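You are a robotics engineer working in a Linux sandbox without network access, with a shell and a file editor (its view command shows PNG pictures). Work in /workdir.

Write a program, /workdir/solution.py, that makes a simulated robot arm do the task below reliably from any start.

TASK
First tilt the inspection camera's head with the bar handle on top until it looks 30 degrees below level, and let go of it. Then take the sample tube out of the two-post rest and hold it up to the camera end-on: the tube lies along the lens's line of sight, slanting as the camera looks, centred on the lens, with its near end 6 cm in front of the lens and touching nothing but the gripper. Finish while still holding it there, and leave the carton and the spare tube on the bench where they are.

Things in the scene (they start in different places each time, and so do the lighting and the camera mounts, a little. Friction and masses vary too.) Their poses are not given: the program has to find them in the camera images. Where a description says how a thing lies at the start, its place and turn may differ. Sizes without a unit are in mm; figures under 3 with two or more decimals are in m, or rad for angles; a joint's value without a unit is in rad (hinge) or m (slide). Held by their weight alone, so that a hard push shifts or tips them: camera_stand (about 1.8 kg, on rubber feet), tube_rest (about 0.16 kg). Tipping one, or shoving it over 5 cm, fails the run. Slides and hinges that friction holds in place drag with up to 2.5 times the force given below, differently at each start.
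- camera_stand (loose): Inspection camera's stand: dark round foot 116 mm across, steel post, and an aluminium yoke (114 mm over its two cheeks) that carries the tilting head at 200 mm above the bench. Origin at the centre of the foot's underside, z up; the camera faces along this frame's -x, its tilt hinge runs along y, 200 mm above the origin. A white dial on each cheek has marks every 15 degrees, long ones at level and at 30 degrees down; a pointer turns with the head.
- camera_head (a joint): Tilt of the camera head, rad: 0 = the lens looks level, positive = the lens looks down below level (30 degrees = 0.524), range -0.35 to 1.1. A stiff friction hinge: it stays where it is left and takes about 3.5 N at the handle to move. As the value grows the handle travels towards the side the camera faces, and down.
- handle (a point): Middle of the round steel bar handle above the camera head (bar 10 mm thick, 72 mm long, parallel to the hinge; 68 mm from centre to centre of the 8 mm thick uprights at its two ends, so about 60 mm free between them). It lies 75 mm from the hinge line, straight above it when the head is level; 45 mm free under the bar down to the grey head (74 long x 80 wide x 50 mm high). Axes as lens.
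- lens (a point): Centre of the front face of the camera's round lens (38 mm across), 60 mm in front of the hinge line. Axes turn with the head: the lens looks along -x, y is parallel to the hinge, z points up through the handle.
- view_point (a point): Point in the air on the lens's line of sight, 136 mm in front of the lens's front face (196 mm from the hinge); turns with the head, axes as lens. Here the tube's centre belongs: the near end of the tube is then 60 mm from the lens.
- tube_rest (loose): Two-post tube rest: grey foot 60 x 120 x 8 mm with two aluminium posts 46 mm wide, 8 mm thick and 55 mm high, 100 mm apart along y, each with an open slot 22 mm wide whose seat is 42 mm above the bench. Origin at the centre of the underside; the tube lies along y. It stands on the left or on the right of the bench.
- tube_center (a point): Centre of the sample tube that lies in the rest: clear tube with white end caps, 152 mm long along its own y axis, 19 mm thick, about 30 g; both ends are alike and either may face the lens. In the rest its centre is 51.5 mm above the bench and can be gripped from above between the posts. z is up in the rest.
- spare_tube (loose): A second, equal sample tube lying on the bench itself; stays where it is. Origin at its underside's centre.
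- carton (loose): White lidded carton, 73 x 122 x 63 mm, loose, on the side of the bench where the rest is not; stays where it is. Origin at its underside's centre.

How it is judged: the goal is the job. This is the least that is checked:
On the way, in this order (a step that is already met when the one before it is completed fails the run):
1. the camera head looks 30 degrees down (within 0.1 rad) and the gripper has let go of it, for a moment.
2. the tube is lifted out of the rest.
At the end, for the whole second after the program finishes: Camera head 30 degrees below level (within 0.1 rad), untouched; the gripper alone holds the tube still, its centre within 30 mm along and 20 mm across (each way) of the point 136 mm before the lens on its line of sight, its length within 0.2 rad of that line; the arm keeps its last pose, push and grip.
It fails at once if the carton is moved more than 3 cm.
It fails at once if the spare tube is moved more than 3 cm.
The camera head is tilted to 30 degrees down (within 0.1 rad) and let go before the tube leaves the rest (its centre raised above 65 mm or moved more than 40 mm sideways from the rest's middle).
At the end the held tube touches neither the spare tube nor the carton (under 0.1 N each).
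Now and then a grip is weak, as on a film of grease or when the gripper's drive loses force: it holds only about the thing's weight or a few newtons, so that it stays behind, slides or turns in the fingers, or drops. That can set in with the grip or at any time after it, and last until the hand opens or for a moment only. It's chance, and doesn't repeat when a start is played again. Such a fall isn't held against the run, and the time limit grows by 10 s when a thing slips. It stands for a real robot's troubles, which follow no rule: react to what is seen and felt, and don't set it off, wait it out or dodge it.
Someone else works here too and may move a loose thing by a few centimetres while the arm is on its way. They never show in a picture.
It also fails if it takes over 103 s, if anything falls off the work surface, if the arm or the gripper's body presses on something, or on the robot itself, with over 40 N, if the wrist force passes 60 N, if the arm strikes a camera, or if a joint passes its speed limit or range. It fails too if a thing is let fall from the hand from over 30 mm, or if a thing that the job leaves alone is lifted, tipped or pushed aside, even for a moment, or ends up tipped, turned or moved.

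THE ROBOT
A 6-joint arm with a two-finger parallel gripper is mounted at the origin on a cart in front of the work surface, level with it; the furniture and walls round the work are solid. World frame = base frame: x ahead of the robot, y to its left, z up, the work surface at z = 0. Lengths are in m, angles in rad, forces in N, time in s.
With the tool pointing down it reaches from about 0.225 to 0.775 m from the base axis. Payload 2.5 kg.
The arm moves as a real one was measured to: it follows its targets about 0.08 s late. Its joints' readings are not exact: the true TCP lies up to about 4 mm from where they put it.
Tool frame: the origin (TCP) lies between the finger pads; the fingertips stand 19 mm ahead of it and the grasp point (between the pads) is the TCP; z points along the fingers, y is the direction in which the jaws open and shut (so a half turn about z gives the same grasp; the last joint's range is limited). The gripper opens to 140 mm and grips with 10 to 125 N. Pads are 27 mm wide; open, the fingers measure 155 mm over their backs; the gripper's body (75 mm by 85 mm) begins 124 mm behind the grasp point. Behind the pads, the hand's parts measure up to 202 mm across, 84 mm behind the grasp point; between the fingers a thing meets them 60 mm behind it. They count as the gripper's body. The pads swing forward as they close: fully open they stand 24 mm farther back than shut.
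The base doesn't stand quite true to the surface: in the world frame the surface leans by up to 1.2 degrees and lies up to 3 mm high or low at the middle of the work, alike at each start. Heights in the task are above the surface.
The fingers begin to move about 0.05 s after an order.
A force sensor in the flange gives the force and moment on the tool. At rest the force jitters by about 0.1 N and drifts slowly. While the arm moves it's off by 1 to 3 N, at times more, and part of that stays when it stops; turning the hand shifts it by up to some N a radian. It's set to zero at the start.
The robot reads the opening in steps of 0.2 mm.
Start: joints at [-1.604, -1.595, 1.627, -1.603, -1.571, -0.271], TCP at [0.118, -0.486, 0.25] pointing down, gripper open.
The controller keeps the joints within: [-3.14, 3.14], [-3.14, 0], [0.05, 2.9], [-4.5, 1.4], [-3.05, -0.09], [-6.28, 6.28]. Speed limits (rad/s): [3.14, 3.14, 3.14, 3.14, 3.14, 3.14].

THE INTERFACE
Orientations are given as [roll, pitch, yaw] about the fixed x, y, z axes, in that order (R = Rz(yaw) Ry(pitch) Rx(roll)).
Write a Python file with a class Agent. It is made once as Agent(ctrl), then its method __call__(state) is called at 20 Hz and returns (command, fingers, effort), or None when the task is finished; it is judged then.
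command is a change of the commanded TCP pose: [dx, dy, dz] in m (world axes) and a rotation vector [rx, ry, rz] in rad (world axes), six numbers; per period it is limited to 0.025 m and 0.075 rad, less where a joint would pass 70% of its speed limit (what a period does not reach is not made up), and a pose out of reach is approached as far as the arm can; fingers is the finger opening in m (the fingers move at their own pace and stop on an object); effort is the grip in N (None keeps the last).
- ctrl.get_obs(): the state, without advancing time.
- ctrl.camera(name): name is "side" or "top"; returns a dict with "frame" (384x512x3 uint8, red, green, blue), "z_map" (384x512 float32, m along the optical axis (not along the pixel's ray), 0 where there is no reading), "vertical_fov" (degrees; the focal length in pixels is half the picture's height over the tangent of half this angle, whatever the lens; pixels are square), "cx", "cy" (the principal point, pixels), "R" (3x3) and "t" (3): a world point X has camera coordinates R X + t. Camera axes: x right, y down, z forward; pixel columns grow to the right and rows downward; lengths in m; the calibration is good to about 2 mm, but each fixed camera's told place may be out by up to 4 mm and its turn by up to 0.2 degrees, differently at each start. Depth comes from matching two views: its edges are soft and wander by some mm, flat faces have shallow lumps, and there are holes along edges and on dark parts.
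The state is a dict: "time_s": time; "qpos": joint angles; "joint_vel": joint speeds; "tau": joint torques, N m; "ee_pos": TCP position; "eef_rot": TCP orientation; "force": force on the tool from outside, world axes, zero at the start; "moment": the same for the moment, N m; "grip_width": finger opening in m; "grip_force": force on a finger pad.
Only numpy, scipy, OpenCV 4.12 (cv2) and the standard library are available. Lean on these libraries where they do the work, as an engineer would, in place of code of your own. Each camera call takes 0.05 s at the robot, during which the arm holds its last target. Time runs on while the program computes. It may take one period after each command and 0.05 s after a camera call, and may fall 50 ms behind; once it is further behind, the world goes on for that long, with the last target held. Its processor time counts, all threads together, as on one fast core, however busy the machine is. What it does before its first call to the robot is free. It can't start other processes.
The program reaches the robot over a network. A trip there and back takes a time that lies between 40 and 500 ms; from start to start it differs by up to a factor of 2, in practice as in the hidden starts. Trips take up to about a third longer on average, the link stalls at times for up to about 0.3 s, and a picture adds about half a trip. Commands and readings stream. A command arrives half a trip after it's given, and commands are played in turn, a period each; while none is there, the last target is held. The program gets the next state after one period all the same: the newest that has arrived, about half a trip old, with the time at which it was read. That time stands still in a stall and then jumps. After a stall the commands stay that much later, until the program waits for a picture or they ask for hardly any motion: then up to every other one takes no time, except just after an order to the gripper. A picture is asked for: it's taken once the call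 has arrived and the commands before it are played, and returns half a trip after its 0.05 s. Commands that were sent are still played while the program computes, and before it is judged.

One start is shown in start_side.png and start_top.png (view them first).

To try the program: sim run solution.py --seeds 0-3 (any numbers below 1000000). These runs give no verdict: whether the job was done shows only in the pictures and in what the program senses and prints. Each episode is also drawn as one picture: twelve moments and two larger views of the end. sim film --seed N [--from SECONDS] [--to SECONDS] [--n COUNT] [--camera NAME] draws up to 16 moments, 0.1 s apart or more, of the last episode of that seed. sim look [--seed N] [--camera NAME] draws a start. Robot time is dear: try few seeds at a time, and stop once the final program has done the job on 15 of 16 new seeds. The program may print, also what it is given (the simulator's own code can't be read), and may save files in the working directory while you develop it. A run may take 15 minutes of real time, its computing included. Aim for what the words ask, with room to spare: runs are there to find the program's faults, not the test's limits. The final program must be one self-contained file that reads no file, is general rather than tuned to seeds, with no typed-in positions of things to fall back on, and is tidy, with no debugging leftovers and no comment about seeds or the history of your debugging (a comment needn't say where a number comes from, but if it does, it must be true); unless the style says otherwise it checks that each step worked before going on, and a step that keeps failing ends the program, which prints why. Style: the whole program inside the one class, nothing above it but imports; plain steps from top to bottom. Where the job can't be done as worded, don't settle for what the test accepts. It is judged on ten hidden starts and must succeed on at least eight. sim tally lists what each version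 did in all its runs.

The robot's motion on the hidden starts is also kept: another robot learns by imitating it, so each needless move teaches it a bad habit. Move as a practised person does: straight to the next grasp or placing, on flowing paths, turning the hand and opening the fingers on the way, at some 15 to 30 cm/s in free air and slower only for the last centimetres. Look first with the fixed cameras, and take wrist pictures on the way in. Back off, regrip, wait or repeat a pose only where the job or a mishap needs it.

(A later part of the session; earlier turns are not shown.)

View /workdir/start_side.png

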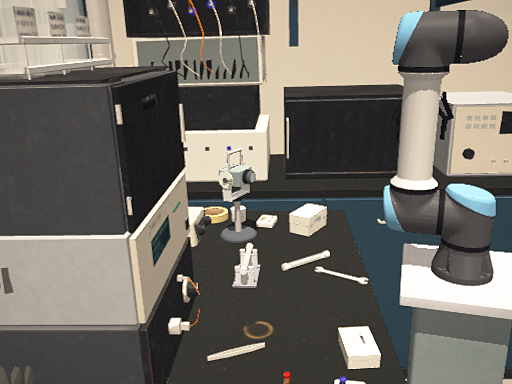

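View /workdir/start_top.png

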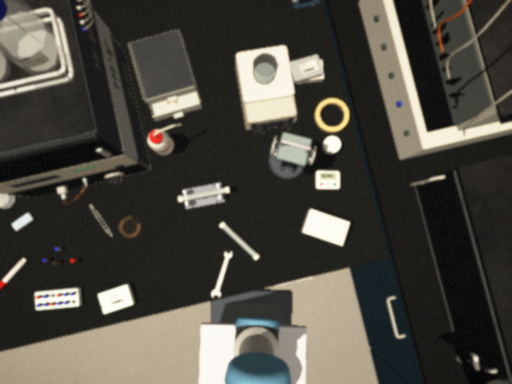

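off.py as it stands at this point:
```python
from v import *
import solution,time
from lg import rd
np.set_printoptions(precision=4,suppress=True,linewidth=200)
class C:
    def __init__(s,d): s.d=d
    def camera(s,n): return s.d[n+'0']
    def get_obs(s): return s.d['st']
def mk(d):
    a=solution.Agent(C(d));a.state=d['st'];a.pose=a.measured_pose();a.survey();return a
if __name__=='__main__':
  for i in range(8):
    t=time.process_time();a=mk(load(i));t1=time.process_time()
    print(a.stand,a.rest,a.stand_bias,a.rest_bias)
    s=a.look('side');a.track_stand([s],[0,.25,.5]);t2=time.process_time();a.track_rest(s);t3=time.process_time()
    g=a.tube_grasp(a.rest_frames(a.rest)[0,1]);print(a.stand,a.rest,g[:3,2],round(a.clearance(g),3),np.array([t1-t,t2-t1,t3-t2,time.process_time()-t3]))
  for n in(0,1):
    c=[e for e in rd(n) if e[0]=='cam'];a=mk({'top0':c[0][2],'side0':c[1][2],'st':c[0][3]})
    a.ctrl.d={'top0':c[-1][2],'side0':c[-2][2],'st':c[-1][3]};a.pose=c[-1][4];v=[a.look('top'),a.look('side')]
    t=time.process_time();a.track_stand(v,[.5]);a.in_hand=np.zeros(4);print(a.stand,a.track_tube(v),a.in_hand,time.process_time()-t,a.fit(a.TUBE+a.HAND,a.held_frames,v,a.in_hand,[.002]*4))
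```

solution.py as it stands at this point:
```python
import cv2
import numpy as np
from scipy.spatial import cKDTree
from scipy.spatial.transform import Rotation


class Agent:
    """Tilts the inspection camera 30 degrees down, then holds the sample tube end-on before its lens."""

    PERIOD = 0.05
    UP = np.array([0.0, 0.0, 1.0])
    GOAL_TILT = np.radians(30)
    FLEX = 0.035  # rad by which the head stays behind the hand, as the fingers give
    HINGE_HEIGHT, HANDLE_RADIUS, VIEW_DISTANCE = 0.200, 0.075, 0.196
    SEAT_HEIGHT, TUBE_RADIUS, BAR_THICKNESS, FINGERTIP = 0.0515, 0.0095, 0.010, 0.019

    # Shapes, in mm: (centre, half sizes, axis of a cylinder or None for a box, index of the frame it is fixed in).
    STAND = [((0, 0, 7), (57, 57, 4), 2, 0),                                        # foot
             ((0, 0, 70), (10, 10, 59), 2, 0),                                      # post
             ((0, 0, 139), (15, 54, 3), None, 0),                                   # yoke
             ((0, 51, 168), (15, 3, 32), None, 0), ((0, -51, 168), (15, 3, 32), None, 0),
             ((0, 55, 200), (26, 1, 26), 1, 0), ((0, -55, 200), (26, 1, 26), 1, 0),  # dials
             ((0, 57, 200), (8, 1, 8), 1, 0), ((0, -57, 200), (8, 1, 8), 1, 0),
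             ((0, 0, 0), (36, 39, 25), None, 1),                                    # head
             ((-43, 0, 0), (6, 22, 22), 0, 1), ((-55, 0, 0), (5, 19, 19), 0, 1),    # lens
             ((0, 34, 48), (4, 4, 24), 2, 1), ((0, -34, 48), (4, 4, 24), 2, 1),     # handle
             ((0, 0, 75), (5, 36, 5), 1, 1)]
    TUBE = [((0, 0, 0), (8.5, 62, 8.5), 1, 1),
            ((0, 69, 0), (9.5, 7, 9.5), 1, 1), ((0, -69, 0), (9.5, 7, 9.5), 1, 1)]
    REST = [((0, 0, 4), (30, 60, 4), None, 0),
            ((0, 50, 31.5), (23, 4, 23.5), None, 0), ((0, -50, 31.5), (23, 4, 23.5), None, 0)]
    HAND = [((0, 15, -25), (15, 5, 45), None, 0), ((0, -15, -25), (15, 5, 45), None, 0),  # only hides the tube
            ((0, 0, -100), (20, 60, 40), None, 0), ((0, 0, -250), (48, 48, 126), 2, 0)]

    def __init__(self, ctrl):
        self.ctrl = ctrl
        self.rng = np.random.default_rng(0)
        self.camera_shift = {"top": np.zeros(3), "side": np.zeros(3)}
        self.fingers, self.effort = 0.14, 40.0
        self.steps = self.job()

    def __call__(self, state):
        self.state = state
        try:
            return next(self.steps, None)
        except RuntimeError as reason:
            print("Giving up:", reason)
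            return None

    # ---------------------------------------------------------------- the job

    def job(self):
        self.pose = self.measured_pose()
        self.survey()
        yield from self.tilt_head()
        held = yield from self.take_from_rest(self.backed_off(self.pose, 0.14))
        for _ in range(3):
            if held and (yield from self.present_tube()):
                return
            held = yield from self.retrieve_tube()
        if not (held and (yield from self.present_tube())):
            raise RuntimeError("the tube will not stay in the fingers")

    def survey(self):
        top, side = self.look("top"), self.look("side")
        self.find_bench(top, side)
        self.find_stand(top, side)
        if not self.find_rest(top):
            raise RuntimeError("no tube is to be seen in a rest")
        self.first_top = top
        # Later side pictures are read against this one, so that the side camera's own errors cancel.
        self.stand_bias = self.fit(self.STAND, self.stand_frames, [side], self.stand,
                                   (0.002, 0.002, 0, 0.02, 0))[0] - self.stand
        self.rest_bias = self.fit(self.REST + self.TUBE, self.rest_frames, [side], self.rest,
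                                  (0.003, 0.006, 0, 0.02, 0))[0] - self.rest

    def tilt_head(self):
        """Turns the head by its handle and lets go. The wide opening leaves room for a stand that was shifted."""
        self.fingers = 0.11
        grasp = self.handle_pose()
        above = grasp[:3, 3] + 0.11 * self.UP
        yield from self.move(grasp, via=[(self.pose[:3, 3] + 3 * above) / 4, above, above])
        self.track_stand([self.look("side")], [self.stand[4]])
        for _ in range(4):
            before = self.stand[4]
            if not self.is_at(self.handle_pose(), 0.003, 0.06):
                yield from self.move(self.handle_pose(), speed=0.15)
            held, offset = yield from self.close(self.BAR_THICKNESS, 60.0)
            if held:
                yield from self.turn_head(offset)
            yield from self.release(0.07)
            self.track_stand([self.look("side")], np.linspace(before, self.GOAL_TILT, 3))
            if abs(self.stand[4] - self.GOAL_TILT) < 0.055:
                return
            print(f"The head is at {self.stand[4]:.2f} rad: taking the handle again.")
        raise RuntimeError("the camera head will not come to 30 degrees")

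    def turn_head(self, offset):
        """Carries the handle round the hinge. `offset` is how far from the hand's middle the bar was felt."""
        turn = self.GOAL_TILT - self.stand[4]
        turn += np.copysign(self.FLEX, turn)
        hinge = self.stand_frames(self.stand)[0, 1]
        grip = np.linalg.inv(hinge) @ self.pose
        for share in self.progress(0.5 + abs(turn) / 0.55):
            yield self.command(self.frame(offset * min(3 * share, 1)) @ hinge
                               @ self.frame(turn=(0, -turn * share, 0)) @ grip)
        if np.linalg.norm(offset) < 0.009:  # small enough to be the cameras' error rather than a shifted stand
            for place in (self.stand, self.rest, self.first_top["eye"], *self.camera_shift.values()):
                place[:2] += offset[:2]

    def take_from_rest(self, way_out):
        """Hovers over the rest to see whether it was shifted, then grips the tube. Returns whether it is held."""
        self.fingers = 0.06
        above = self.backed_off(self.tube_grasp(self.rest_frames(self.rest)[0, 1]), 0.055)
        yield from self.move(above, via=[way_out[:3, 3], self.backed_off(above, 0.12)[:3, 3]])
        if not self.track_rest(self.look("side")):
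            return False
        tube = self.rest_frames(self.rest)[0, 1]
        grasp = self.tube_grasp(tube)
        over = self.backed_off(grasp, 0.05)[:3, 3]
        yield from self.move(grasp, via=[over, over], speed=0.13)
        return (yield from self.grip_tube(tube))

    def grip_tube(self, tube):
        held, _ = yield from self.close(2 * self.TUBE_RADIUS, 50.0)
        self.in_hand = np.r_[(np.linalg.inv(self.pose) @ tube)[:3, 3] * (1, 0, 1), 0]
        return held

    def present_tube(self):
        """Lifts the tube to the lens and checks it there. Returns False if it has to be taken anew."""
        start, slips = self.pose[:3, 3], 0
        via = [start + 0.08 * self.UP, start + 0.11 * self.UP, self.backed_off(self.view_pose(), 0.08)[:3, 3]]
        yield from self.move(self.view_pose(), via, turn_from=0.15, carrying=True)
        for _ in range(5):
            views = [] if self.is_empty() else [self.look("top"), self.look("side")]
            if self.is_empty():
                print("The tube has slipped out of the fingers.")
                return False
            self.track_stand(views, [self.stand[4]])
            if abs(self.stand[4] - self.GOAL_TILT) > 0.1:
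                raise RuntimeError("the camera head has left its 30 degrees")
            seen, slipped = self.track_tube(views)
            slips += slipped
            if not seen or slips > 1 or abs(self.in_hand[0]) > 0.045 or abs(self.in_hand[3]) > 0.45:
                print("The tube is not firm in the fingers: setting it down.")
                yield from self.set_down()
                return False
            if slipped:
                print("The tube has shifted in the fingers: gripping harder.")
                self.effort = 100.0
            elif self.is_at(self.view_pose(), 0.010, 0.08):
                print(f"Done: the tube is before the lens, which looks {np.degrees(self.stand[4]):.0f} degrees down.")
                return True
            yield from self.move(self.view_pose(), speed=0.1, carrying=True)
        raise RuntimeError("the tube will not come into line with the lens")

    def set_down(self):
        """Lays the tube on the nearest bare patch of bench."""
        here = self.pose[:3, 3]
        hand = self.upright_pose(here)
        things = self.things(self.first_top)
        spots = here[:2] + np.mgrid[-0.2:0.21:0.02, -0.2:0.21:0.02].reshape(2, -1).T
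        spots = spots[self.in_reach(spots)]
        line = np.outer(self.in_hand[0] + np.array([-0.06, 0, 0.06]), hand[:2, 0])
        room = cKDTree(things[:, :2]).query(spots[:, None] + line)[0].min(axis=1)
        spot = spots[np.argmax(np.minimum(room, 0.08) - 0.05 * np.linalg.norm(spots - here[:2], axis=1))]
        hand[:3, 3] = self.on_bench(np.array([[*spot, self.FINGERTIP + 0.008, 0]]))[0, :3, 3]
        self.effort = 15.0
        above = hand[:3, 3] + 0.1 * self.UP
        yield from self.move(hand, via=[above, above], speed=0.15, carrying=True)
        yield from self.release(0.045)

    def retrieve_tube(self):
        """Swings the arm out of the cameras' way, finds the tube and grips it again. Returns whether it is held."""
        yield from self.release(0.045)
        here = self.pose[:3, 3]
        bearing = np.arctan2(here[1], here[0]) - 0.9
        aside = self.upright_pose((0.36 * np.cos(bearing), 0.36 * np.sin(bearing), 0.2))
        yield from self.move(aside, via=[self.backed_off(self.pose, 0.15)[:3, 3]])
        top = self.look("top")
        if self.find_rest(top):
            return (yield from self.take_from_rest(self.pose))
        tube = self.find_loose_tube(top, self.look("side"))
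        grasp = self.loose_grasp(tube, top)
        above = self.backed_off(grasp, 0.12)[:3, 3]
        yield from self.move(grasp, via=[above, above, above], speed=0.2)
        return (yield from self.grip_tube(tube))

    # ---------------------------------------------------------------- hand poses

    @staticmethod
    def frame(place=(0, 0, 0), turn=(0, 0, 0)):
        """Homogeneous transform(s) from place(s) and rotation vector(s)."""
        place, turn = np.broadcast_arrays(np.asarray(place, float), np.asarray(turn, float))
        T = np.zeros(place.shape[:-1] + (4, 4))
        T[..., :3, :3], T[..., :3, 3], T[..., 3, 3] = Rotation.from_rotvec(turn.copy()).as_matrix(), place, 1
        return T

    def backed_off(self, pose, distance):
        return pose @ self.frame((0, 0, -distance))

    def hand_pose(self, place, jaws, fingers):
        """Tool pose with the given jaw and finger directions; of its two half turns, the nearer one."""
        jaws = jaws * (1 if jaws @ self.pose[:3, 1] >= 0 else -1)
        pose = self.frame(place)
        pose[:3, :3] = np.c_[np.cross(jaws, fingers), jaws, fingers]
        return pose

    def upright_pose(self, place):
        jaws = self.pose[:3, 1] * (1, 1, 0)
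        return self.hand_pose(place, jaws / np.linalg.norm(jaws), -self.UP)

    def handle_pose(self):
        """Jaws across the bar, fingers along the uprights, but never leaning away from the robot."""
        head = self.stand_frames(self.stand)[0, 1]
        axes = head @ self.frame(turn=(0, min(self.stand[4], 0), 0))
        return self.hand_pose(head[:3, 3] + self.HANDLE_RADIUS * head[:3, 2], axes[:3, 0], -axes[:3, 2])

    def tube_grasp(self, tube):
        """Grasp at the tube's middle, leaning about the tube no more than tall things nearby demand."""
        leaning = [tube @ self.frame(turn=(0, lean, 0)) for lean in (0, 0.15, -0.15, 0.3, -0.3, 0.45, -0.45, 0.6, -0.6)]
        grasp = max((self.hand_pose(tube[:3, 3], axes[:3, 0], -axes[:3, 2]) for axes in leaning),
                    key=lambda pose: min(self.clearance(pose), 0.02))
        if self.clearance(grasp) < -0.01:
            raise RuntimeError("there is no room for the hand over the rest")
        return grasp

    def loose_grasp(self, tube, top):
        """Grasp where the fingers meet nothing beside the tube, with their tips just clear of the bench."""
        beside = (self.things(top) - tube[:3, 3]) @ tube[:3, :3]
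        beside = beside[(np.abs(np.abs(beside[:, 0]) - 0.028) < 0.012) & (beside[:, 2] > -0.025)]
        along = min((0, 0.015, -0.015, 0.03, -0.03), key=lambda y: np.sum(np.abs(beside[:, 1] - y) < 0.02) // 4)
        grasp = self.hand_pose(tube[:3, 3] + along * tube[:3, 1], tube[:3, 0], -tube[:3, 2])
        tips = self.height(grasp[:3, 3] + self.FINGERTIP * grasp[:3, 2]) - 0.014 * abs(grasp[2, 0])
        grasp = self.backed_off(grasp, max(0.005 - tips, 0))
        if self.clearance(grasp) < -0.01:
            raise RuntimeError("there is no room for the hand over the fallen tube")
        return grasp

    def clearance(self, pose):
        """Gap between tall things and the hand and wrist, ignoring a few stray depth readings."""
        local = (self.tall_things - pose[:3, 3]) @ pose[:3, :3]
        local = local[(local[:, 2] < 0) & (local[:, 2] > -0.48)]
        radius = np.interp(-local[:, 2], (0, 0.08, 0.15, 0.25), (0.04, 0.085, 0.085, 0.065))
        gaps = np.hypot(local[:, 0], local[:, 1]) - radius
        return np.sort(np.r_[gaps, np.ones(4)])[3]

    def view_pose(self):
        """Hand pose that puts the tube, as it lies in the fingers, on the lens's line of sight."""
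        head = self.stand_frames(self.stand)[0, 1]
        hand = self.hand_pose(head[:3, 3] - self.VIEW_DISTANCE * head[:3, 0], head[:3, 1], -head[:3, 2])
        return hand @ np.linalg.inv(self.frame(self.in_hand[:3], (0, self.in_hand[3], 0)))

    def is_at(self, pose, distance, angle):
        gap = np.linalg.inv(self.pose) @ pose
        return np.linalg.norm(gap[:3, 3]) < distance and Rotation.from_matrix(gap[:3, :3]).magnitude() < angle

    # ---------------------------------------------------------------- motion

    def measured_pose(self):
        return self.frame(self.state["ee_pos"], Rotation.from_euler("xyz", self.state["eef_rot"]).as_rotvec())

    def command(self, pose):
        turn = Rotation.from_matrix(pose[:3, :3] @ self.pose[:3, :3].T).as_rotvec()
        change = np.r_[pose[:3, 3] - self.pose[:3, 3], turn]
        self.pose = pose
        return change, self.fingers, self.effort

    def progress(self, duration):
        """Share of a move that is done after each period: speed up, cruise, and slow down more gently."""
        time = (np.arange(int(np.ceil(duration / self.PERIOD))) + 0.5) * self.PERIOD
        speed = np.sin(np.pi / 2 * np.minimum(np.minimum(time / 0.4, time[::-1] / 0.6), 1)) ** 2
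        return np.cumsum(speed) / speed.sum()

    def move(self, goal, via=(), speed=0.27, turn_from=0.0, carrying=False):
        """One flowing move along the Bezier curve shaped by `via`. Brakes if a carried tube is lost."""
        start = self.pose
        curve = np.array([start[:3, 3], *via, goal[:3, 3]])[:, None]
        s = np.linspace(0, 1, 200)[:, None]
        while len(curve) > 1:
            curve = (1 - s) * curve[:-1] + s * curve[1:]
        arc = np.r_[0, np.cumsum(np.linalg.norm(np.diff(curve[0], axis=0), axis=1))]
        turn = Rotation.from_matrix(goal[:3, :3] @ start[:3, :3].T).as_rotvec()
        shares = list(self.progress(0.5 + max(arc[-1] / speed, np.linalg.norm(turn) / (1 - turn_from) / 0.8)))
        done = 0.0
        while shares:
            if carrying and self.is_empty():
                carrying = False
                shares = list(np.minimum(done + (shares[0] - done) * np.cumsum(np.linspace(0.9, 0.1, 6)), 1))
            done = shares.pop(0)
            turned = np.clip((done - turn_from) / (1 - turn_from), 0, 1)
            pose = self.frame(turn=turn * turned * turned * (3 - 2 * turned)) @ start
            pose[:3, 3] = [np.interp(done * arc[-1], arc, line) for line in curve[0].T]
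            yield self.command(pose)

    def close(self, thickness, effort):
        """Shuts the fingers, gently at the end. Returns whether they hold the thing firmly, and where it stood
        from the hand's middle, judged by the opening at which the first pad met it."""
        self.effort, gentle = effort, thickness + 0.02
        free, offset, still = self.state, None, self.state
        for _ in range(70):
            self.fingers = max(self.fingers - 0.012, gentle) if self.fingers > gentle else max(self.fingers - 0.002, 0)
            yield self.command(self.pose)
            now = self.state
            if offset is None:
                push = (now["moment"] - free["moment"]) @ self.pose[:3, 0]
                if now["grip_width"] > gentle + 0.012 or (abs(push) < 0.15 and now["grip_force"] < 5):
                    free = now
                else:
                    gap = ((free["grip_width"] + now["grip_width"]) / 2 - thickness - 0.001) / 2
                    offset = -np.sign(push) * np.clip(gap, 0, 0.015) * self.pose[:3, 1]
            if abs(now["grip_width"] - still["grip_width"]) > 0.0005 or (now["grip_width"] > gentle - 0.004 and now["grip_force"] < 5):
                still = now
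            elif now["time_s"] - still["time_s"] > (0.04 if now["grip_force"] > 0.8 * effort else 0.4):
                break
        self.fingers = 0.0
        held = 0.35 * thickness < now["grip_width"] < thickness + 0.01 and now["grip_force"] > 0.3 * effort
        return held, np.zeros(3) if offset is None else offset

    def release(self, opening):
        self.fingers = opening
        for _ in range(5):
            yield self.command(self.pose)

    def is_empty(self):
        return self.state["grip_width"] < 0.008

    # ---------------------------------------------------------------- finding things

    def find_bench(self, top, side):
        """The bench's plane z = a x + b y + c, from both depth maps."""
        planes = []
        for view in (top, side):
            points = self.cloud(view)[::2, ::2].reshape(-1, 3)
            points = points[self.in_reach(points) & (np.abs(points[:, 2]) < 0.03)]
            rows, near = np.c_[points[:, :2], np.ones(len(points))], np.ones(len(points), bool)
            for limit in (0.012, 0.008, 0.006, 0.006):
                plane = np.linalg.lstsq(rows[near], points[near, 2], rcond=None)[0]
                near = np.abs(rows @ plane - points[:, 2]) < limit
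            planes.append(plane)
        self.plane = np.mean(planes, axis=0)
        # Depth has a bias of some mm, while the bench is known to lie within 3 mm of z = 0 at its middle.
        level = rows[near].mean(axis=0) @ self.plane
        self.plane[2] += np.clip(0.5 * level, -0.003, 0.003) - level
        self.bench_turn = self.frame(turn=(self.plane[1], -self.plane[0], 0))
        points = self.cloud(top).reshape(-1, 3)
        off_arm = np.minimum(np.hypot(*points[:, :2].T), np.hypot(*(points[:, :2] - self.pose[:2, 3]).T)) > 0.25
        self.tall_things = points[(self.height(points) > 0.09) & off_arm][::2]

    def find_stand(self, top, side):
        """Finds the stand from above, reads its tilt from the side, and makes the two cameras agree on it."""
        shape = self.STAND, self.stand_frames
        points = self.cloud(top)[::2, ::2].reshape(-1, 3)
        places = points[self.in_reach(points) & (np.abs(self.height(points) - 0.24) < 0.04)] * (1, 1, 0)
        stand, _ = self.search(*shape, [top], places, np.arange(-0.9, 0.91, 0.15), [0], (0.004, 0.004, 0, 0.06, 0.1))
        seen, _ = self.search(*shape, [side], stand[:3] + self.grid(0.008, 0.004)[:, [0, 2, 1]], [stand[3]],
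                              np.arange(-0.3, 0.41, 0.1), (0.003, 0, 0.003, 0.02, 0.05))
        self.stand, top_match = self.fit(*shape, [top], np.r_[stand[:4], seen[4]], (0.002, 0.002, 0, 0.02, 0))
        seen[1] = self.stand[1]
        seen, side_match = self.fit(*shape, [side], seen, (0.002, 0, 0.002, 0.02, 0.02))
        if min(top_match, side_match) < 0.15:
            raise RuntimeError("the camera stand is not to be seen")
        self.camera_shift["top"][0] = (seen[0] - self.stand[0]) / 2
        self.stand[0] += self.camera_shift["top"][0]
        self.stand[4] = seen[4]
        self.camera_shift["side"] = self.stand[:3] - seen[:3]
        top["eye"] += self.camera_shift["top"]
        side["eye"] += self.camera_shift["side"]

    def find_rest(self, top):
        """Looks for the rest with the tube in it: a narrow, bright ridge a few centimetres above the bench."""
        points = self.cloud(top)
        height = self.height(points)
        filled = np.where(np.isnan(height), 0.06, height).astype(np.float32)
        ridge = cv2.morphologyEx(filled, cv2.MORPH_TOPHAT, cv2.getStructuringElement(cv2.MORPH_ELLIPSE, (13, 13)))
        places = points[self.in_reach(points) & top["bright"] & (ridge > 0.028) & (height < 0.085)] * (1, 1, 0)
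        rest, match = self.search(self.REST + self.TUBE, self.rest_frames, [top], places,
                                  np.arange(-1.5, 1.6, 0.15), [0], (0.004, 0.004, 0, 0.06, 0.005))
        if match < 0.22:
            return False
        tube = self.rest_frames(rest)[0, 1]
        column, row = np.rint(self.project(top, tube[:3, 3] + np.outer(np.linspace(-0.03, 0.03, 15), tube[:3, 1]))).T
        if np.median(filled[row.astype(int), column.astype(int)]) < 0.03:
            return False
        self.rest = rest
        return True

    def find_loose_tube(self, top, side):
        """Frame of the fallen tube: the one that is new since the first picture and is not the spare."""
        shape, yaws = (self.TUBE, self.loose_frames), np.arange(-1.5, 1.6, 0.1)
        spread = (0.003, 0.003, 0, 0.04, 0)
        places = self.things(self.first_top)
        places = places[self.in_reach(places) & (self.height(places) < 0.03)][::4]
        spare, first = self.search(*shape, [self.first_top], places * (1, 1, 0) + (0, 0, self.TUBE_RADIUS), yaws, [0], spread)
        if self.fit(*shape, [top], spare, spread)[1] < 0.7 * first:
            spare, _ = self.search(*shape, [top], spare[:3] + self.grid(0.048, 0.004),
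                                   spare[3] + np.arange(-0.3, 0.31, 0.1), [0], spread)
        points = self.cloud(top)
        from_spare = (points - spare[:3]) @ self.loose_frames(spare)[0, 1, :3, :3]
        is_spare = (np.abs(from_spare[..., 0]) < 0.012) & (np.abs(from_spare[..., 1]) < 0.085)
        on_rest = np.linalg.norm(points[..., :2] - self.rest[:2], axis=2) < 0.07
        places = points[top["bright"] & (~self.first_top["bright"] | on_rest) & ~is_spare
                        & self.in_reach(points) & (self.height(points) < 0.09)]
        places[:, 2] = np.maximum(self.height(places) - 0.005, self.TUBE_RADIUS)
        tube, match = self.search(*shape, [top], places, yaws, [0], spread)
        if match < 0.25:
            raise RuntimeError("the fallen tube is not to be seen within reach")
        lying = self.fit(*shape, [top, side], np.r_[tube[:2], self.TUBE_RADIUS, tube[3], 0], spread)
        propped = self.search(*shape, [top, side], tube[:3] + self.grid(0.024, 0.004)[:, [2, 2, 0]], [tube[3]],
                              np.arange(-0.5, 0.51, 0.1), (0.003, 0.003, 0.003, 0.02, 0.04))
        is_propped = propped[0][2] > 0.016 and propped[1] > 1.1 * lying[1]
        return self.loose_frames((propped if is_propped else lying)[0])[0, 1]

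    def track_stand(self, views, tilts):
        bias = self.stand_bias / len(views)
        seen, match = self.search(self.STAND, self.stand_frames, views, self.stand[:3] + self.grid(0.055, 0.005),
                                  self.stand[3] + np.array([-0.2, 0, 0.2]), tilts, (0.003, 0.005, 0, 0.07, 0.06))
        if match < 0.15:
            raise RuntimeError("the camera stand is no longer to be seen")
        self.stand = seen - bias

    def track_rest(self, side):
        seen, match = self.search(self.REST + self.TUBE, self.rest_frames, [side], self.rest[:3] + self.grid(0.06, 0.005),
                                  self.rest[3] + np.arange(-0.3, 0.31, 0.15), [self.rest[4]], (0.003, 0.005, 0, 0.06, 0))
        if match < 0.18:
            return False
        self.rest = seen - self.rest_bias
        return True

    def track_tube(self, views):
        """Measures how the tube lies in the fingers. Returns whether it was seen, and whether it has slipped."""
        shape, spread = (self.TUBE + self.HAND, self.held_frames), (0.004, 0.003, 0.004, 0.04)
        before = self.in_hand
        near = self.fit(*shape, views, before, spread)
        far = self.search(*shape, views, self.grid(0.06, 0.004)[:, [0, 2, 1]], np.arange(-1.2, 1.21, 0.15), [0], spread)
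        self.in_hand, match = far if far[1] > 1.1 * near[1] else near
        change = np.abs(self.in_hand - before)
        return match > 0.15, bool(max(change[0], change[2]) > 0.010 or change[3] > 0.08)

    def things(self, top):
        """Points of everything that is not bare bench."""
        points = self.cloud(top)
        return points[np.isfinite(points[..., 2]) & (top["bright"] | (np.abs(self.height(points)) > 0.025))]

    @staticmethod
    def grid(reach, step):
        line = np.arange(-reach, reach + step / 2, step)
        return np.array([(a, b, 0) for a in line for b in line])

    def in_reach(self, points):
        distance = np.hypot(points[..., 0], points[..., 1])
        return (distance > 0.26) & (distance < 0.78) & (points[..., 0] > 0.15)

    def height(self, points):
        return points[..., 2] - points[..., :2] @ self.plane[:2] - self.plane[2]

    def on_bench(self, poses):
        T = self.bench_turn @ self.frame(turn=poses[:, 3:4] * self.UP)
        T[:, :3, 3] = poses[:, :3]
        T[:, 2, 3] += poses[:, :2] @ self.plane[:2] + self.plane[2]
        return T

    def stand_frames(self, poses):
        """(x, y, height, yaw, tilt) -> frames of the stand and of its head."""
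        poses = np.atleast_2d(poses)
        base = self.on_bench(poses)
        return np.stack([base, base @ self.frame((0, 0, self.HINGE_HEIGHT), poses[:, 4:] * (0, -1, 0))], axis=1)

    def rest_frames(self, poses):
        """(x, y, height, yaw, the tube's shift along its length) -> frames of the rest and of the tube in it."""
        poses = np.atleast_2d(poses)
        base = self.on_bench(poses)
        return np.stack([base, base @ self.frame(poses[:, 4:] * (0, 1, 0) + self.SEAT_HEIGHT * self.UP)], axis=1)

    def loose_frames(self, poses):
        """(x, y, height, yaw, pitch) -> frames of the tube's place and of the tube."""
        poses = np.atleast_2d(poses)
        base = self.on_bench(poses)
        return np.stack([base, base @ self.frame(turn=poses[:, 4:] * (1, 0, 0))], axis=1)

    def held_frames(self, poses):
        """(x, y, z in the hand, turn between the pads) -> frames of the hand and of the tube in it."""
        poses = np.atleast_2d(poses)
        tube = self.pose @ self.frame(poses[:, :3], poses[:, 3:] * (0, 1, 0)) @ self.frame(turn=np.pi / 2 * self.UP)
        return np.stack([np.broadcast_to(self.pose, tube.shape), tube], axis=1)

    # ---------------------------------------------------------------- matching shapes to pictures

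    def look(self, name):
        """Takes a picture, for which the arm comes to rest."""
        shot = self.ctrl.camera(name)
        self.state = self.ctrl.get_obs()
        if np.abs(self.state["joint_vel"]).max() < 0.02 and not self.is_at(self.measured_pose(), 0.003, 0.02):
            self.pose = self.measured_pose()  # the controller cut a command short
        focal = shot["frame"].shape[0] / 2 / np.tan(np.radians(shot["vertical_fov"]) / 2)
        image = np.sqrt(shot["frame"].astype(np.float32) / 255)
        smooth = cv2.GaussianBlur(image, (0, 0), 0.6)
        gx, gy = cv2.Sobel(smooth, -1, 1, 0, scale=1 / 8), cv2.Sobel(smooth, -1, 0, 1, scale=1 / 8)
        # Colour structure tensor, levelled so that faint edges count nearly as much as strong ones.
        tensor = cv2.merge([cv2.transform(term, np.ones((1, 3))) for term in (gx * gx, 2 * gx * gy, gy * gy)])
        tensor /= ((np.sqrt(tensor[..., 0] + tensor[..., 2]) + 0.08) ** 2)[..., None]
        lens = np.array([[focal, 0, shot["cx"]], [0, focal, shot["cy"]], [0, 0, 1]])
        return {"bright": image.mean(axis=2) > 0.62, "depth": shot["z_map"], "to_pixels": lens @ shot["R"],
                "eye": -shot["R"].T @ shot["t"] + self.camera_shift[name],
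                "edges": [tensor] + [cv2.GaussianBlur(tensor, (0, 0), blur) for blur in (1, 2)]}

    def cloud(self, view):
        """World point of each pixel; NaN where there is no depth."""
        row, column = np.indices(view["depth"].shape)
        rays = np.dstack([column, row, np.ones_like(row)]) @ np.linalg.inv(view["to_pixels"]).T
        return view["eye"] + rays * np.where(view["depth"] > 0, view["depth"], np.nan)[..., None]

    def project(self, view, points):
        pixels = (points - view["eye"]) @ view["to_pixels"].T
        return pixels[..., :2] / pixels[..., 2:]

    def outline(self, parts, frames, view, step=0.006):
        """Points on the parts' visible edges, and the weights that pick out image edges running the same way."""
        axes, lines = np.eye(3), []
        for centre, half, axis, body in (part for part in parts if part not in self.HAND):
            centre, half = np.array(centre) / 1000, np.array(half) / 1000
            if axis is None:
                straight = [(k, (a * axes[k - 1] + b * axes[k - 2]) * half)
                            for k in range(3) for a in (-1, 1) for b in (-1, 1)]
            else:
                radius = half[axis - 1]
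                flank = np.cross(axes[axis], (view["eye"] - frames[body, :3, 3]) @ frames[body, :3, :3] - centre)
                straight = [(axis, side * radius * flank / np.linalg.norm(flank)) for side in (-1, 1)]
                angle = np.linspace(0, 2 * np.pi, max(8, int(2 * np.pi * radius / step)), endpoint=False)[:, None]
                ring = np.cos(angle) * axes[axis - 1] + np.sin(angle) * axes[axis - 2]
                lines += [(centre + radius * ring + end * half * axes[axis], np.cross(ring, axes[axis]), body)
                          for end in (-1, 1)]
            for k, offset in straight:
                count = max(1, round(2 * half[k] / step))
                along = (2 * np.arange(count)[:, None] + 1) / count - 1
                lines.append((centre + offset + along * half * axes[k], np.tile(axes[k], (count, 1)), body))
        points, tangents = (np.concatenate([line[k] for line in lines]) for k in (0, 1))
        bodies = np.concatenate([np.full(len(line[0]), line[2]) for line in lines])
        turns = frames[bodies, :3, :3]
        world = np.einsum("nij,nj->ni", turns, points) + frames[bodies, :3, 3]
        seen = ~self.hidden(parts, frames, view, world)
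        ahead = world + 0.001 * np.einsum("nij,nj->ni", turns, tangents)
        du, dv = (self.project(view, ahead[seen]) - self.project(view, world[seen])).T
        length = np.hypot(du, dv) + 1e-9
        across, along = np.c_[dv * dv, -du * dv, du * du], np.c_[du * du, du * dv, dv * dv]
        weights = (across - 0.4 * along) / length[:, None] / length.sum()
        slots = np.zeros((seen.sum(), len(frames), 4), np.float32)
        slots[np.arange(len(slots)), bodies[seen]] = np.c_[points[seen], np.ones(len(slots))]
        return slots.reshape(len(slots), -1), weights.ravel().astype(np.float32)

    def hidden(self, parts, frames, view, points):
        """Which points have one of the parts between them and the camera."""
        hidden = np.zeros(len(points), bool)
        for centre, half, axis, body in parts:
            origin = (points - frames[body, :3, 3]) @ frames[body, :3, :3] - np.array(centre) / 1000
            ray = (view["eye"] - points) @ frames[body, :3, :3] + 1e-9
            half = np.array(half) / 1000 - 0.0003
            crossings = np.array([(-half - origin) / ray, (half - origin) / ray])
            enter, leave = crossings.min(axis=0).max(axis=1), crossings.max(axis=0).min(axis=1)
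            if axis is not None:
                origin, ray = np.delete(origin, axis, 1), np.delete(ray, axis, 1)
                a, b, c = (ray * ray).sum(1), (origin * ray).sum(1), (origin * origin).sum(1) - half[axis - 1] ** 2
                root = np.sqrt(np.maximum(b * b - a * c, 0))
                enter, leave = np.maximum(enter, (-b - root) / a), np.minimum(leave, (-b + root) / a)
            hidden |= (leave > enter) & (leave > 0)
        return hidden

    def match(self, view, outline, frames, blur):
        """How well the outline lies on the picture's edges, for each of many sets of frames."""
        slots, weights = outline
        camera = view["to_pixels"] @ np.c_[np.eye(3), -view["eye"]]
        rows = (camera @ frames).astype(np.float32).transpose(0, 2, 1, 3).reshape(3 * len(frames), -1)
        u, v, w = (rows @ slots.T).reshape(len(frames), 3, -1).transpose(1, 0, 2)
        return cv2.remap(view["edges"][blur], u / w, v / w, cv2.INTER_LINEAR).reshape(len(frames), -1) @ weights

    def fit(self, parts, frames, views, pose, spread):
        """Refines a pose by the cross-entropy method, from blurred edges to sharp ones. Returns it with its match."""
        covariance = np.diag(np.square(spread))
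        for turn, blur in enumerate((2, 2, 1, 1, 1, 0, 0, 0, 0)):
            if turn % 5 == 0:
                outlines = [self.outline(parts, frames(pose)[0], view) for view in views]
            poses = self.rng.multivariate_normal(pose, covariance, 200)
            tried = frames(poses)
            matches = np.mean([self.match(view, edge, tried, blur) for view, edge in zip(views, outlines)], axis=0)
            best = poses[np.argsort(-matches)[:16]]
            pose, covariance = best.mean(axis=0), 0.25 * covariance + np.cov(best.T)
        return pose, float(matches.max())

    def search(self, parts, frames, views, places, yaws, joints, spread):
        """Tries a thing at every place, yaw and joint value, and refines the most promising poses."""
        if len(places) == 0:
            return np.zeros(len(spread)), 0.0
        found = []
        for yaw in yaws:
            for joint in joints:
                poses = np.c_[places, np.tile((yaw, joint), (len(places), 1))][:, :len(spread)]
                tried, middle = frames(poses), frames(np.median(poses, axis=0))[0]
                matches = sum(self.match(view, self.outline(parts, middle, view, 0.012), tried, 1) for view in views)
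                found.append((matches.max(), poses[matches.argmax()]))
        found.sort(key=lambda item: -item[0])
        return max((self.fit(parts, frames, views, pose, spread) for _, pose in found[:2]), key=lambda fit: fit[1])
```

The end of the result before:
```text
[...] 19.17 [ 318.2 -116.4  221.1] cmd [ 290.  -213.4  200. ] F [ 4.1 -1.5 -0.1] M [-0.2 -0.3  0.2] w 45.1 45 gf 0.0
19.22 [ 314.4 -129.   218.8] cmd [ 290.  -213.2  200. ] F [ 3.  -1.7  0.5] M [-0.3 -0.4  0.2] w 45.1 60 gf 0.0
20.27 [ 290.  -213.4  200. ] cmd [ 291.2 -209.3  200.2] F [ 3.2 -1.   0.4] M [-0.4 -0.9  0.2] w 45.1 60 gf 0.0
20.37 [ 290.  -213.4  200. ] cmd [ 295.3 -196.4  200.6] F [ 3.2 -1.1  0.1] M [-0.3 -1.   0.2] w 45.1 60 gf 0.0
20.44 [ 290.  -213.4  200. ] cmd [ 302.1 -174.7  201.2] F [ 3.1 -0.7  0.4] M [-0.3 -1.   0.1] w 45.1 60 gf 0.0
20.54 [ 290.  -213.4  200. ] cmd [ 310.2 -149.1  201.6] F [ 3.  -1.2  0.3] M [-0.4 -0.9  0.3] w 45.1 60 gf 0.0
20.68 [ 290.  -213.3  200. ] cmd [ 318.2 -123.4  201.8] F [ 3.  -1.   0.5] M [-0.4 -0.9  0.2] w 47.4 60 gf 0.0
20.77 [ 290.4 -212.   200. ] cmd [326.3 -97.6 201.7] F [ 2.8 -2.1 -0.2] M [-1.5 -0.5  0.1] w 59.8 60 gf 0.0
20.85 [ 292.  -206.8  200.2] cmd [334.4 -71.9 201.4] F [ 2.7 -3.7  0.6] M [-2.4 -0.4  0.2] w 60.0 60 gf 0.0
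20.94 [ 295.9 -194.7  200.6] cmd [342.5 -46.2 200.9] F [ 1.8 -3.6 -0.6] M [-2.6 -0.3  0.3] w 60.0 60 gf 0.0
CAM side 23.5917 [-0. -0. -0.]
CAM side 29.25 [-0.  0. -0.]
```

```bash
cd /workdir; python3 - <<'E'
s=open('solution.py').read()
def rep(a,b):
    global s
    assert s.count(a)==1,a
    s=s.replace(a,b)
def repl(a,b,new):
    global s
    s=s[:s.index(a)]+new+s[s.index(b):]
rep("FLEX = 0.035","FLEX = 0.05")
repl("    def present_tube","    def set_down",'''    def present_tube(self):
        """Lifts the tube to the lens and checks it there. Returns False if it has to be taken anew."""
        start, slips = self.pose[:3, 3], 0
        via = [start + 0.08 * self.UP, start + 0.11 * self.UP, self.backed_off(self.view_pose(), 0.08)[:3, 3]]
        for _ in range(6):
            arrived = yield from self.move(self.view_pose(), via, turn_from=0.15, brake_if=self.is_loose)
            views = [self.look("top"), self.look("side")] if arrived else [self.look("side")]
            if self.is_empty():
                print("The tube has slipped out of the fingers.")
                return False
            if self.is_loose():
                break
            if not arrived:
                via = via[-1:]
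                continue
            self.track_stand(views, [self.stand[4]])
            if abs(self.stand[4] - self.GOAL_TILT) > 0.1:
                raise RuntimeError("the camera head has left its 30 degrees")
            seen, slipped = self.track_tube(views)
            slips, via = slips + slipped, []
            if not seen or slips > 1 or abs(self.in_hand[0]) > 0.045 or abs(self.in_hand[3]) > 0.45:
                break
            if slipped:
                print("The tube has shifted in the fingers: gripping harder.")
                self.effort = 100.0
            elif self.is_at(self.view_pose(), 0.010, 0.08):
                print(f"Done: the tube is before the lens, which looks {np.degrees(self.stand[4]):.0f} degrees down.")
                return True
        print("The tube is not firm in the fingers: setting it down.")
        yield from self.set_down()
        return False

''')
rep("speed=0.15, carrying=True)","speed=0.15, brake_if=self.is_empty)")
rep("turn_from=0.0, carrying=False):","turn_from=0.0, brake_if=None):")
rep("Brakes if a carried tube is lost.","Returns False if it had to brake on the way.")
rep('''        done = 0.0
        while shares:
            if carrying and self.is_empty():
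                carrying = False
''','''        done, braking = 0.0, False
        while shares:
            if brake_if and not braking and brake_if():
                braking = True
''')
rep('''            yield self.command(pose)

    def close''','''            yield self.command(pose)
        return not braking

    def close''')
rep('''        return self.state["grip_width"] < 0.008
''','''        return self.state["grip_width"] < 0.008

    def is_loose(self):
        return self.is_empty() or self.state["grip_force"] < 12
''')
rep('''        """Swings the arm out of the cameras' way, finds the tube and grips it again. Returns whether it is held."""
        yield from self.release(0.045)
''','''        """Finds the tube again and grips it. Returns whether it is held."""
        yield from self.release(0.045)
        if self.tube_match(self.look("side")) > 0.85 * self.seated_match:
            return (yield from self.take_from_rest(self.backed_off(self.pose, 0.04)))
''')
rep('''        aside = self.upright_pose(''','''        aside = self.upright_pose(''')
rep('''        bearing = np.arctan2(here[1], here[0]) - 0.9
''','''        bearing = np.arctan2(here[1], here[0]) - 0.9  # far enough round to be out of both cameras' way
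''')
rep('''        self.rest = seen - self.rest_bias
        return True
''','''        self.rest = seen - self.rest_bias
        self.seated_match = self.tube_match(side)
        return True

    def tube_match(self, side):
        """How well the side picture shows a tube where it last lay in the rest."""
        frames = self.rest_frames(self.rest + self.rest_bias)
        return self.match(side, self.outline(self.TUBE, frames[0], side), frames, 0)[0]
''')
rep('''        self.first_top = top
''','''        self.first_top, self.seated_match = top, np.inf
''')
repl("        seen = ~self.hidden(","    def hidden",'''        ahead = world + 0.001 * np.einsum("nij,nj->ni", turns, tangents)
        du, dv = (self.project(view, ahead) - self.project(view, world)).T
        length = np.hypot(du, dv) + 1e-9
        facing = ~self.hidden(own, frames, view, world)
        seen = facing & ~self.hidden([part for part in parts if part in self.HAND], frames, view, world)
        across, along = np.c_[dv * dv, -du * dv, du * du], np.c_[du * du, du * dv, dv * dv]
        weights = (across - 0.4 * along) * (seen / length / length[facing].sum())[:, None]
        slots = np.zeros((len(points), len(frames), 4), np.float32)
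        slots[np.arange(len(points)), bodies] = np.c_[points, np.ones(len(points))]
        return slots[facing].reshape(facing.sum(), -1), weights[facing].ravel().astype(np.float32)

''')
rep('''        axes, lines = np.eye(3), []
        for centre, half, axis, body in (part for part in parts if part not in self.HAND):''','''        axes, lines, own = np.eye(3), [], [part for part in parts if part not in self.HAND]
        for centre, half, axis, body in own:''')
rep("return match > 0.15, bool","return match > 0.12, bool")
open('solution.py','w').write(s)
E
cat > off2.py <<'E'
from off import *
for n in map(int,sys.argv[1:]):
    c=[e for e in rd(n) if e[0]=='cam'];a=mk({'top0':c[0][2],'side0':c[1][2],'st':c[0][3]})
    def at(e): a.ctrl.d={e[1]+'0':e[2],'st':e[3]};a.pose=e[4];return a.look(e[1])
    print(n,'tube_match',np.array([a.tube_match(at(e)) for e in c if e[1]=='side']))
    v=[at(e) for e in c[-2:]];a.in_hand=np.zeros(4)
    print(a.track_tube(v),a.in_hand,a.fit(a.TUBE+a.HAND,a.held_frames,v,a.in_hand,[.002]*4)[1])
    for wrong in([.03,0,0,0],[-.03,0,0.01,0.3],[0,0,0,-.9]):
        a.pose=c[-1][4]@np.linalg.inv(a.frame(wrong[:3],(0,wrong[3],0)));a.in_hand=np.zeros(4);print('   ',wrong,a.track_tube(v),a.in_hand)
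    a.pose=a.frame((0,0,.12))@c[-1][4];a.in_hand=np.zeros(4);print('   absent',a.track_tube(v),a.fit(a.TUBE+a.HAND,a.held_frames,v,a.in_hand,[.002]*4)[1])
E
python3 off2.py 0 1 8 9 10 11
```

```text
0 tube_match [0.2419 0.24   0.2419 0.2476 0.0154]
(True, False) [ 0.0014 -0.0028 -0.0018 -0.0026] 0.24203740060329437
    [0.03, 0, 0, 0] (True, True) [ 0.0312 -0.0027 -0.002  -0.0056]
    [-0.03, 0, 0.01, 0.3] (False, True) [-0.0301 -0.0035  0.0071  0.2992]
    [0, 0, 0, -0.9] (True, True) [ 0.0067 -0.0016  0.0167  1.0701]
   absent (True, True) 0.18982923030853271
1 tube_match [0.2586 0.2656 0.2597 0.2832 0.1023]
(True, False) [-0.0049  0.0058 -0.0007 -0.0016] 0.2584104537963867
    [0.03, 0, 0, 0] (True, True) [-0.0507  0.0058 -0.0191 -1.1936]
    [-0.03, 0, 0.01, 0.3] (True, True) [-0.036   0.0054  0.0114  0.2954]
    [0, 0, 0, -0.9] (True, True) [0.0288 0.0048 0.0437 1.1549]
   absent (True, True) 0.28442469239234924
8 tube_match [0.2496 0.3228 0.2145 0.2638 0.0093 0.1234]
(True, True) [ 0.0109 -0.0054  0.0007 -0.0034] 0.2621495723724365
    [0.03, 0, 0, 0] (True, True) [ 0.0409 -0.0055  0.0006 -0.0045]
    [-0.03, 0, 0.01, 0.3] (True, True) [-0.0199 -0.0054  0.006   0.3184]
    [0, 0, 0, -0.9] (True, True) [ 0.0559 -0.0039 -0.0093  0.7556]
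   absent (True, True) 0.2205612063407898
9 tube_match [0.2475 0.2419 0.2395 0.1759 0.1909 0.0974]
(True, False) [ 0.0052 -0.003  -0.0014  0.0046] 0.26933640241622925
    [0.03, 0, 0, 0] (True, True) [ 0.0356 -0.0029 -0.0019 -0.0033]
    [-0.03, 0, 0.01, 0.3] (True, True) [-0.0259 -0.003   0.0067  0.3049]
    [0, 0, 0, -0.9] (True, True) [ 0.0056 -0.0027  0.0028 -0.9192]
   absent (True, True) 0.26434311270713806
10 tube_match [0.3179 0.3392 0.324  0.342  0.0285]
(True, True) [-0.0418  0.0019  0.0616 -1.1544] 0.26407453417778015
    [0.03, 0, 0, 0] (True, True) [-0.0505  0.0021 -0.0241 -1.1457]
    [-0.03, 0, 0.01, 0.3] (True, True) [-0.01    0.0022 -0.033  -0.7574]
    [0, 0, 0, -0.9] (True, True) [0.0466 0.0022 0.003  1.1754]
   absent (True, True) 0.2300509363412857
11 tube_match [0.2852 0.288  0.2682 0.2935 0.0769]
(True, False) [-0.0062 -0.0027 -0.0006  0.0042] 0.2394810914993286
    [0.03, 0, 0, 0] (True, True) [ 0.0247 -0.002  -0.0013  0.0023]
    [-0.03, 0, 0.01, 0.3] (True, True) [-0.0359 -0.0037  0.0117  0.3054]
    [0, 0, 0, -0.9] (True, True) [-0.0152 -0.0031 -0.0046  0.1826]
   absent (True, True) 0.17063923180103302
```

```bash
cd /workdir; cat > ed.py <<'E'
class Ed:
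    def __init__(s): s.s=open('solution.py').read()
    def rep(s,a,b):
        assert s.s.count(a)==1,(s.s.count(a),a)
        s.s=s.s.replace(a,b)
    def repl(s,a,b,new): s.s=s.s[:s.s.index(a)]+new+s.s[s.s.index(b):]
    def save(s): open('solution.py','w').write(s.s)
E
python3 - <<'E'
from ed import *
e=Ed()
e.rep('''        lens = np.array(''','''        brightness = image.mean(axis=2)
        clues = cv2.merge([*cv2.split(tensor), np.clip((0.62 - brightness) / 0.1, 0, 1)])  # the tensor, and darkness
        lens = np.array(''')
e.rep('image.mean(axis=2) > 0.62','brightness > 0.62')
e.rep('"edges": [tensor] + [cv2.GaussianBlur(tensor, (0, 0), blur)','"clues": [clues] + [cv2.GaussianBlur(clues, (0, 0), blur)')
e.rep('view["edges"]','view["clues"]')
e.repl("        facing = ~self.hidden(own","    def hidden",'''        facing = ~self.hidden(own, frames, view, world)
        across, along = np.c_[dv * dv, -du * dv, du * du], np.c_[du * du, du * dv, dv * dv]
        weights = np.c_[(across - 0.4 * along) / length[:, None] / length[facing].sum(), np.zeros(len(length))]
        points, bodies, weights = points[facing], bodies[facing], weights[facing]
        if own == self.TUBE:  # a tube by itself has little outline to go by, so darkness along its middle counts against it
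            points = np.r_[points, np.outer(np.linspace(-0.07, 0.07, 20), axes[1])]
            bodies, weights = np.r_[bodies, [1] * 20], np.r_[weights, [(0, 0, 0, -0.04)] * 20]
        slots = np.zeros((len(points), len(frames), 4), np.float32)
        slots[np.arange(len(points)), bodies] = np.c_[points, np.ones(len(points))]
        world = np.einsum("bij,nbj->ni", frames[:, :3], slots)
        weights[self.hidden([part for part in parts if part in self.HAND], frames, view, world)] = 0
        return slots.reshape(len(points), -1), weights.ravel().astype(np.float32)

''')
e.rep('''        frames = self.rest_frames(self.rest + self.rest_bias)
        return self.match(side, self.outline(self.TUBE, frames[0], side), frames, 0)[0]
''','''        return self.fit(self.TUBE, self.rest_frames, [side], self.rest + self.rest_bias, (0.001, 0.001, 0, 0.01, 0.001))[1]
''')
e.save()
E
python3 off2.py 0 1 8 9 10 11
```

```text
0 tube_match [ 0.2859  0.2819  0.284   0.2921 -0.0897]
(True, False) [ 0.0013 -0.0029 -0.0017 -0.0024] 0.24297760426998138
    [0.03, 0, 0, 0] (True, True) [ 0.0299 -0.0026 -0.0026 -0.0168]
    [-0.03, 0, 0.01, 0.3] (False, True) [-0.0319 -0.0036  0.0068  0.2967]
    [0, 0, 0, -0.9] (True, True) [ 0.0015 -0.0012  0.0085 -0.7996]
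   absent (False, True) -0.050947755575180054
1 tube_match [ 0.2592  0.2587  0.2597  0.2828 -0.0731]
(True, False) [-0.0052  0.0057 -0.0006 -0.0015] 0.25840699672698975
    [0.03, 0, 0, 0] (True, True) [ 0.0225  0.0042 -0.0008  0.0032]
    [-0.03, 0, 0.01, 0.3] (True, True) [-0.0359  0.0055  0.0115  0.2957]
    [0, 0, 0, -0.9] (True, True) [-0.0038  0.0053 -0.0051 -0.906 ]
   absent (False, True) 0.11131203174591064
8 tube_match [ 0.2453  0.3229  0.2139  0.2662 -0.6122 -0.6572]
(True, True) [ 0.0124 -0.0055 -0.0003  0.0167] 0.25661739706993103
    [0.03, 0, 0, 0] (True, True) [ 0.0427 -0.0055 -0.0005  0.0158]
    [-0.03, 0, 0.01, 0.3] (False, True) [-0.0193 -0.003   0.0175  0.1217]
    [0, 0, 0, -0.9] (True, True) [ 0.0087 -0.0059  0.0093 -0.8992]
   absent (False, True) 0.06874677538871765
9 tube_match [ 0.2506  0.2474  0.2459  0.1747  0.1719 -0.3703]
(True, False) [ 0.0052 -0.003  -0.0014  0.005 ] 0.2694300413131714
    [0.03, 0, 0, 0] (True, True) [ 0.0371 -0.003  -0.0011  0.0047]
    [-0.03, 0, 0.01, 0.3] (False, True) [-0.0241 -0.0034  0.0066  0.3046]
    [0, 0, 0, -0.9] (True, True) [ 0.0053 -0.0028  0.0052 -0.8965]
   absent (False, True) 0.015541478991508484
10 tube_match [ 0.3193  0.3365  0.3253  0.3459 -0.285 ]
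(True, False) [ 0.0003  0.0021  0.0029 -0.0137] 0.1997375637292862
    [0.03, 0, 0, 0] (False, True) [ 0.018   0.0022  0.0019 -0.0358]
    [-0.03, 0, 0.01, 0.3] (True, True) [0.0257 0.0008 0.0661 1.2152]
    [0, 0, 0, -0.9] (True, True) [ 0.0573  0.0019 -0.0179  1.1833]
   absent (False, True) 0.006012439727783203
11 tube_match [0.2974 0.2983 0.2845 0.305  0.0228]
(True, False) [-0.0065 -0.0028 -0.0005 -0.0011] 0.2422342300415039
    [0.03, 0, 0, 0] (False, True) [ 0.0217 -0.0023 -0.0017  0.0001]
    [-0.03, 0, 0.01, 0.3] (True, True) [-0.0364 -0.0038  0.0122  0.2968]
    [0, 0, 0, -0.9] (True, True) [-0.0105 -0.0065  0.0004 -1.1233]
   absent (False, True) 0.062099963426589966
```

```bash
cd /workdir; python3 - <<'E'
from ed import *
e=Ed()
e.repl("    HAND = [","    def __init__",'''    # The shut hand's bulk in the tool frame, in mm: (centre, half sizes) of boxes.
    HAND = [((0, 0, -25), (17, 22, 48)), ((0, 0, -105), (22, 62, 40)), ((0, 0, -250), (45, 45, 126))]

''')
e.rep('''        axes, lines, own = np.eye(3), [], [part for part in parts if part not in self.HAND]
        for centre, half, axis, body in own:''','''        axes, lines = np.eye(3), []
        for centre, half, axis, body in parts:''')
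e.rep("self.hidden(own,","self.hidden(parts,")
e.rep("if own == self.TUBE:  # a tube by itself has little outline to go by, so darkness along its middle counts against it","if parts is self.TUBE:  # its outline alone says little, so darkness along its middle counts against it")
e.rep('''        world = np.einsum("bij,nbj->ni", frames[:, :3], slots)
        weights[self.hidden([part for part in parts if part in self.HAND], frames, view, world)] = 0
''','')
e.rep('''        shape, spread = (self.TUBE + self.HAND, self.held_frames), (0.004, 0.003, 0.004, 0.04)
        before = self.in_hand
''','''        shape, spread = (self.TUBE, self.held_frames), (0.004, 0.003, 0.004, 0.04)
        views, before = [self.without_hand(view) for view in views], self.in_hand
''')
e.rep('''    def cloud(self''','''    def without_hand(self, view):
        """The view with no clues, for or against, where the hand is."""
        keep = np.ones(view["depth"].shape, np.float32)
        signs = np.array([(x, y, z) for x in (-1, 1) for y in (-1, 1) for z in (-1, 1)])
        for centre, half in self.HAND:
            corners = (centre + signs * half) / 1000 @ self.pose[:3, :3].T + self.pose[:3, 3]
            cv2.fillConvexPoly(keep, cv2.convexHull(np.rint(self.project(view, corners)).astype(np.int32)), 0)
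        return {**view, "clues": [clues * keep[..., None] for clues in view["clues"]]}

    def cloud(self''')
e.rep("> 0.85 * self.seated_match:\n","> 0.65 * self.seated_match:\n")
e.rep('''        over = self.backed_off(grasp, 0.05)[:3, 3]
        yield from self.move(grasp, via=[over, over], speed=0.13)
''','''        over = self.backed_off(grasp, 0.05)[:3, 3]
        yield from self.move(grasp, via=[over, over], speed=0.13)
''')
e.rep('''        self.in_hand = np.r_[(np''','''        if self.is_empty():
            self.seated_match = np.inf  # the side camera was wrong about the tube, so the top one must find it
        self.in_hand = np.r_[(np''')
e.save()
E
cat > off2.py <<'E'
from off import *
for n in map(int,sys.argv[1:]):
    c=[e for e in rd(n) if e[0]=='cam'];a=mk({'top0':c[0][2],'side0':c[1][2],'st':c[0][3]})
    def at(e): a.ctrl.d={e[1]+'0':e[2],'st':e[3]};a.pose=e[4];return a.look(e[1])
    v=[at(e) for e in c[-2:]];a.in_hand=np.zeros(4);vv=[a.without_hand(x) for x in v]
    print(n,a.track_tube(v),a.in_hand,a.fit(a.TUBE,a.held_frames,vv,a.in_hand,[.002]*4)[1]);a.without_hand=lambda x:x
    for wrong in([.03,0,0,0],[-.03,0,0.01,0.3],[0,0,0,-.9],[.015,0,0,0]):
        a.pose=c[-1][4]@np.linalg.inv(a.frame(wrong[:3],(0,wrong[3],0)));a.in_hand=np.zeros(4);print('   ',wrong,a.track_tube(vv),a.in_hand)
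    a.pose=a.frame((0,0,.12))@c[-1][4];a.in_hand=np.zeros(4);print('   absent',a.track_tube(vv),a.fit(a.TUBE,a.held_frames,vv,a.in_hand,[.002]*4)[1])
E
python3 off2.py 0 1 8 9 10 11
```

```text
0 (True, False) [ 0.0014 -0.003  -0.0018 -0.0019] 0.2081344723701477
    [0.03, 0, 0, 0] (True, True) [ 0.0314 -0.003  -0.0018 -0.002 ]
    [-0.03, 0, 0.01, 0.3] (True, True) [-0.0292 -0.0029  0.0079  0.2986]
    [0, 0, 0, -0.9] (True, True) [ 0.0023 -0.0029 -0.     -0.9014]
    [0.015, 0, 0, 0] (True, True) [ 0.0164 -0.003  -0.0018 -0.0017]
   absent (False, True) 0.11611135303974152
1 (True, False) [-0.0061  0.0056 -0.0004 -0.0021] 0.2118397057056427
    [0.03, 0, 0, 0] (True, True) [ 0.0237  0.0041 -0.0004 -0.0051]
    [-0.03, 0, 0.01, 0.3] (True, True) [-0.0359  0.0055  0.0114  0.2981]
    [0, 0, 0, -0.9] (True, True) [-0.0035  0.0056 -0.005  -0.9013]
    [0.015, 0, 0, 0] (True, False) [ 0.009   0.0056 -0.0004 -0.0015]
   absent (False, True) 0.031321607530117035
8 (True, True) [ 0.0107 -0.0057  0.0006 -0.0026] 0.21368476748466492
    [0.03, 0, 0, 0] (True, True) [-0.0471  0.0099  0.0216 -1.0185]
    [-0.03, 0, 0.01, 0.3] (True, True) [-0.0196 -0.0056  0.0075  0.2971]
    [0, 0, 0, -0.9] (True, True) [-0.0686  0.0187 -0.0423  1.2251]
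    [0.015, 0, 0, 0] (True, True) [-0.0615  0.0124  0.0237 -1.0206]
   absent (False, True) 0.03702311962842941
9 (True, False) [ 0.0053 -0.0031 -0.0014  0.0054] 0.2205657958984375
    [0.03, 0, 0, 0] (True, True) [ 0.0354 -0.0031 -0.0013  0.0057]
    [-0.03, 0, 0.01, 0.3] (True, True) [-0.0253 -0.0031  0.0072  0.3054]
    [0, 0, 0, -0.9] (True, True) [ 0.0043 -0.0031  0.0033 -0.8945]
    [0.015, 0, 0, 0] (True, True) [ 0.0205 -0.0031 -0.0014  0.0065]
   absent (False, True) 0.052571944892406464
10 (True, True) [0.037  0.0004 0.0697 0.9157] 0.2809128165245056
    [0.03, 0, 0, 0] (True, True) [ 0.0305  0.0015  0.0038 -0.0124]
    [-0.03, 0, 0.01, 0.3] (True, True) [0.026  0.0005 0.0656 1.2154]
    [0, 0, 0, -0.9] (True, True) [-0.0027  0.0014  0.0029 -0.9119]
    [0.015, 0, 0, 0] (True, True) [0.0521 0.0005 0.0697 0.9146]
   absent (False, True) 0.09948916733264923
11 (True, False) [-0.0062 -0.0027 -0.0006  0.0049] 0.20383398234844208
    [0.03, 0, 0, 0] (True, True) [ 0.0153 -0.0026 -0.0001 -0.0004]
    [-0.03, 0, 0.01, 0.3] (True, True) [-0.0361 -0.0028  0.0114  0.3019]
    [0, 0, 0, -0.9] (True, True) [-0.0034 -0.0027 -0.0051 -0.8954]
    [0.015, 0, 0, 0] (True, False) [ 0.0088 -0.0027 -0.0006  0.0051]
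   absent (False, True) 0.011890752241015434
```

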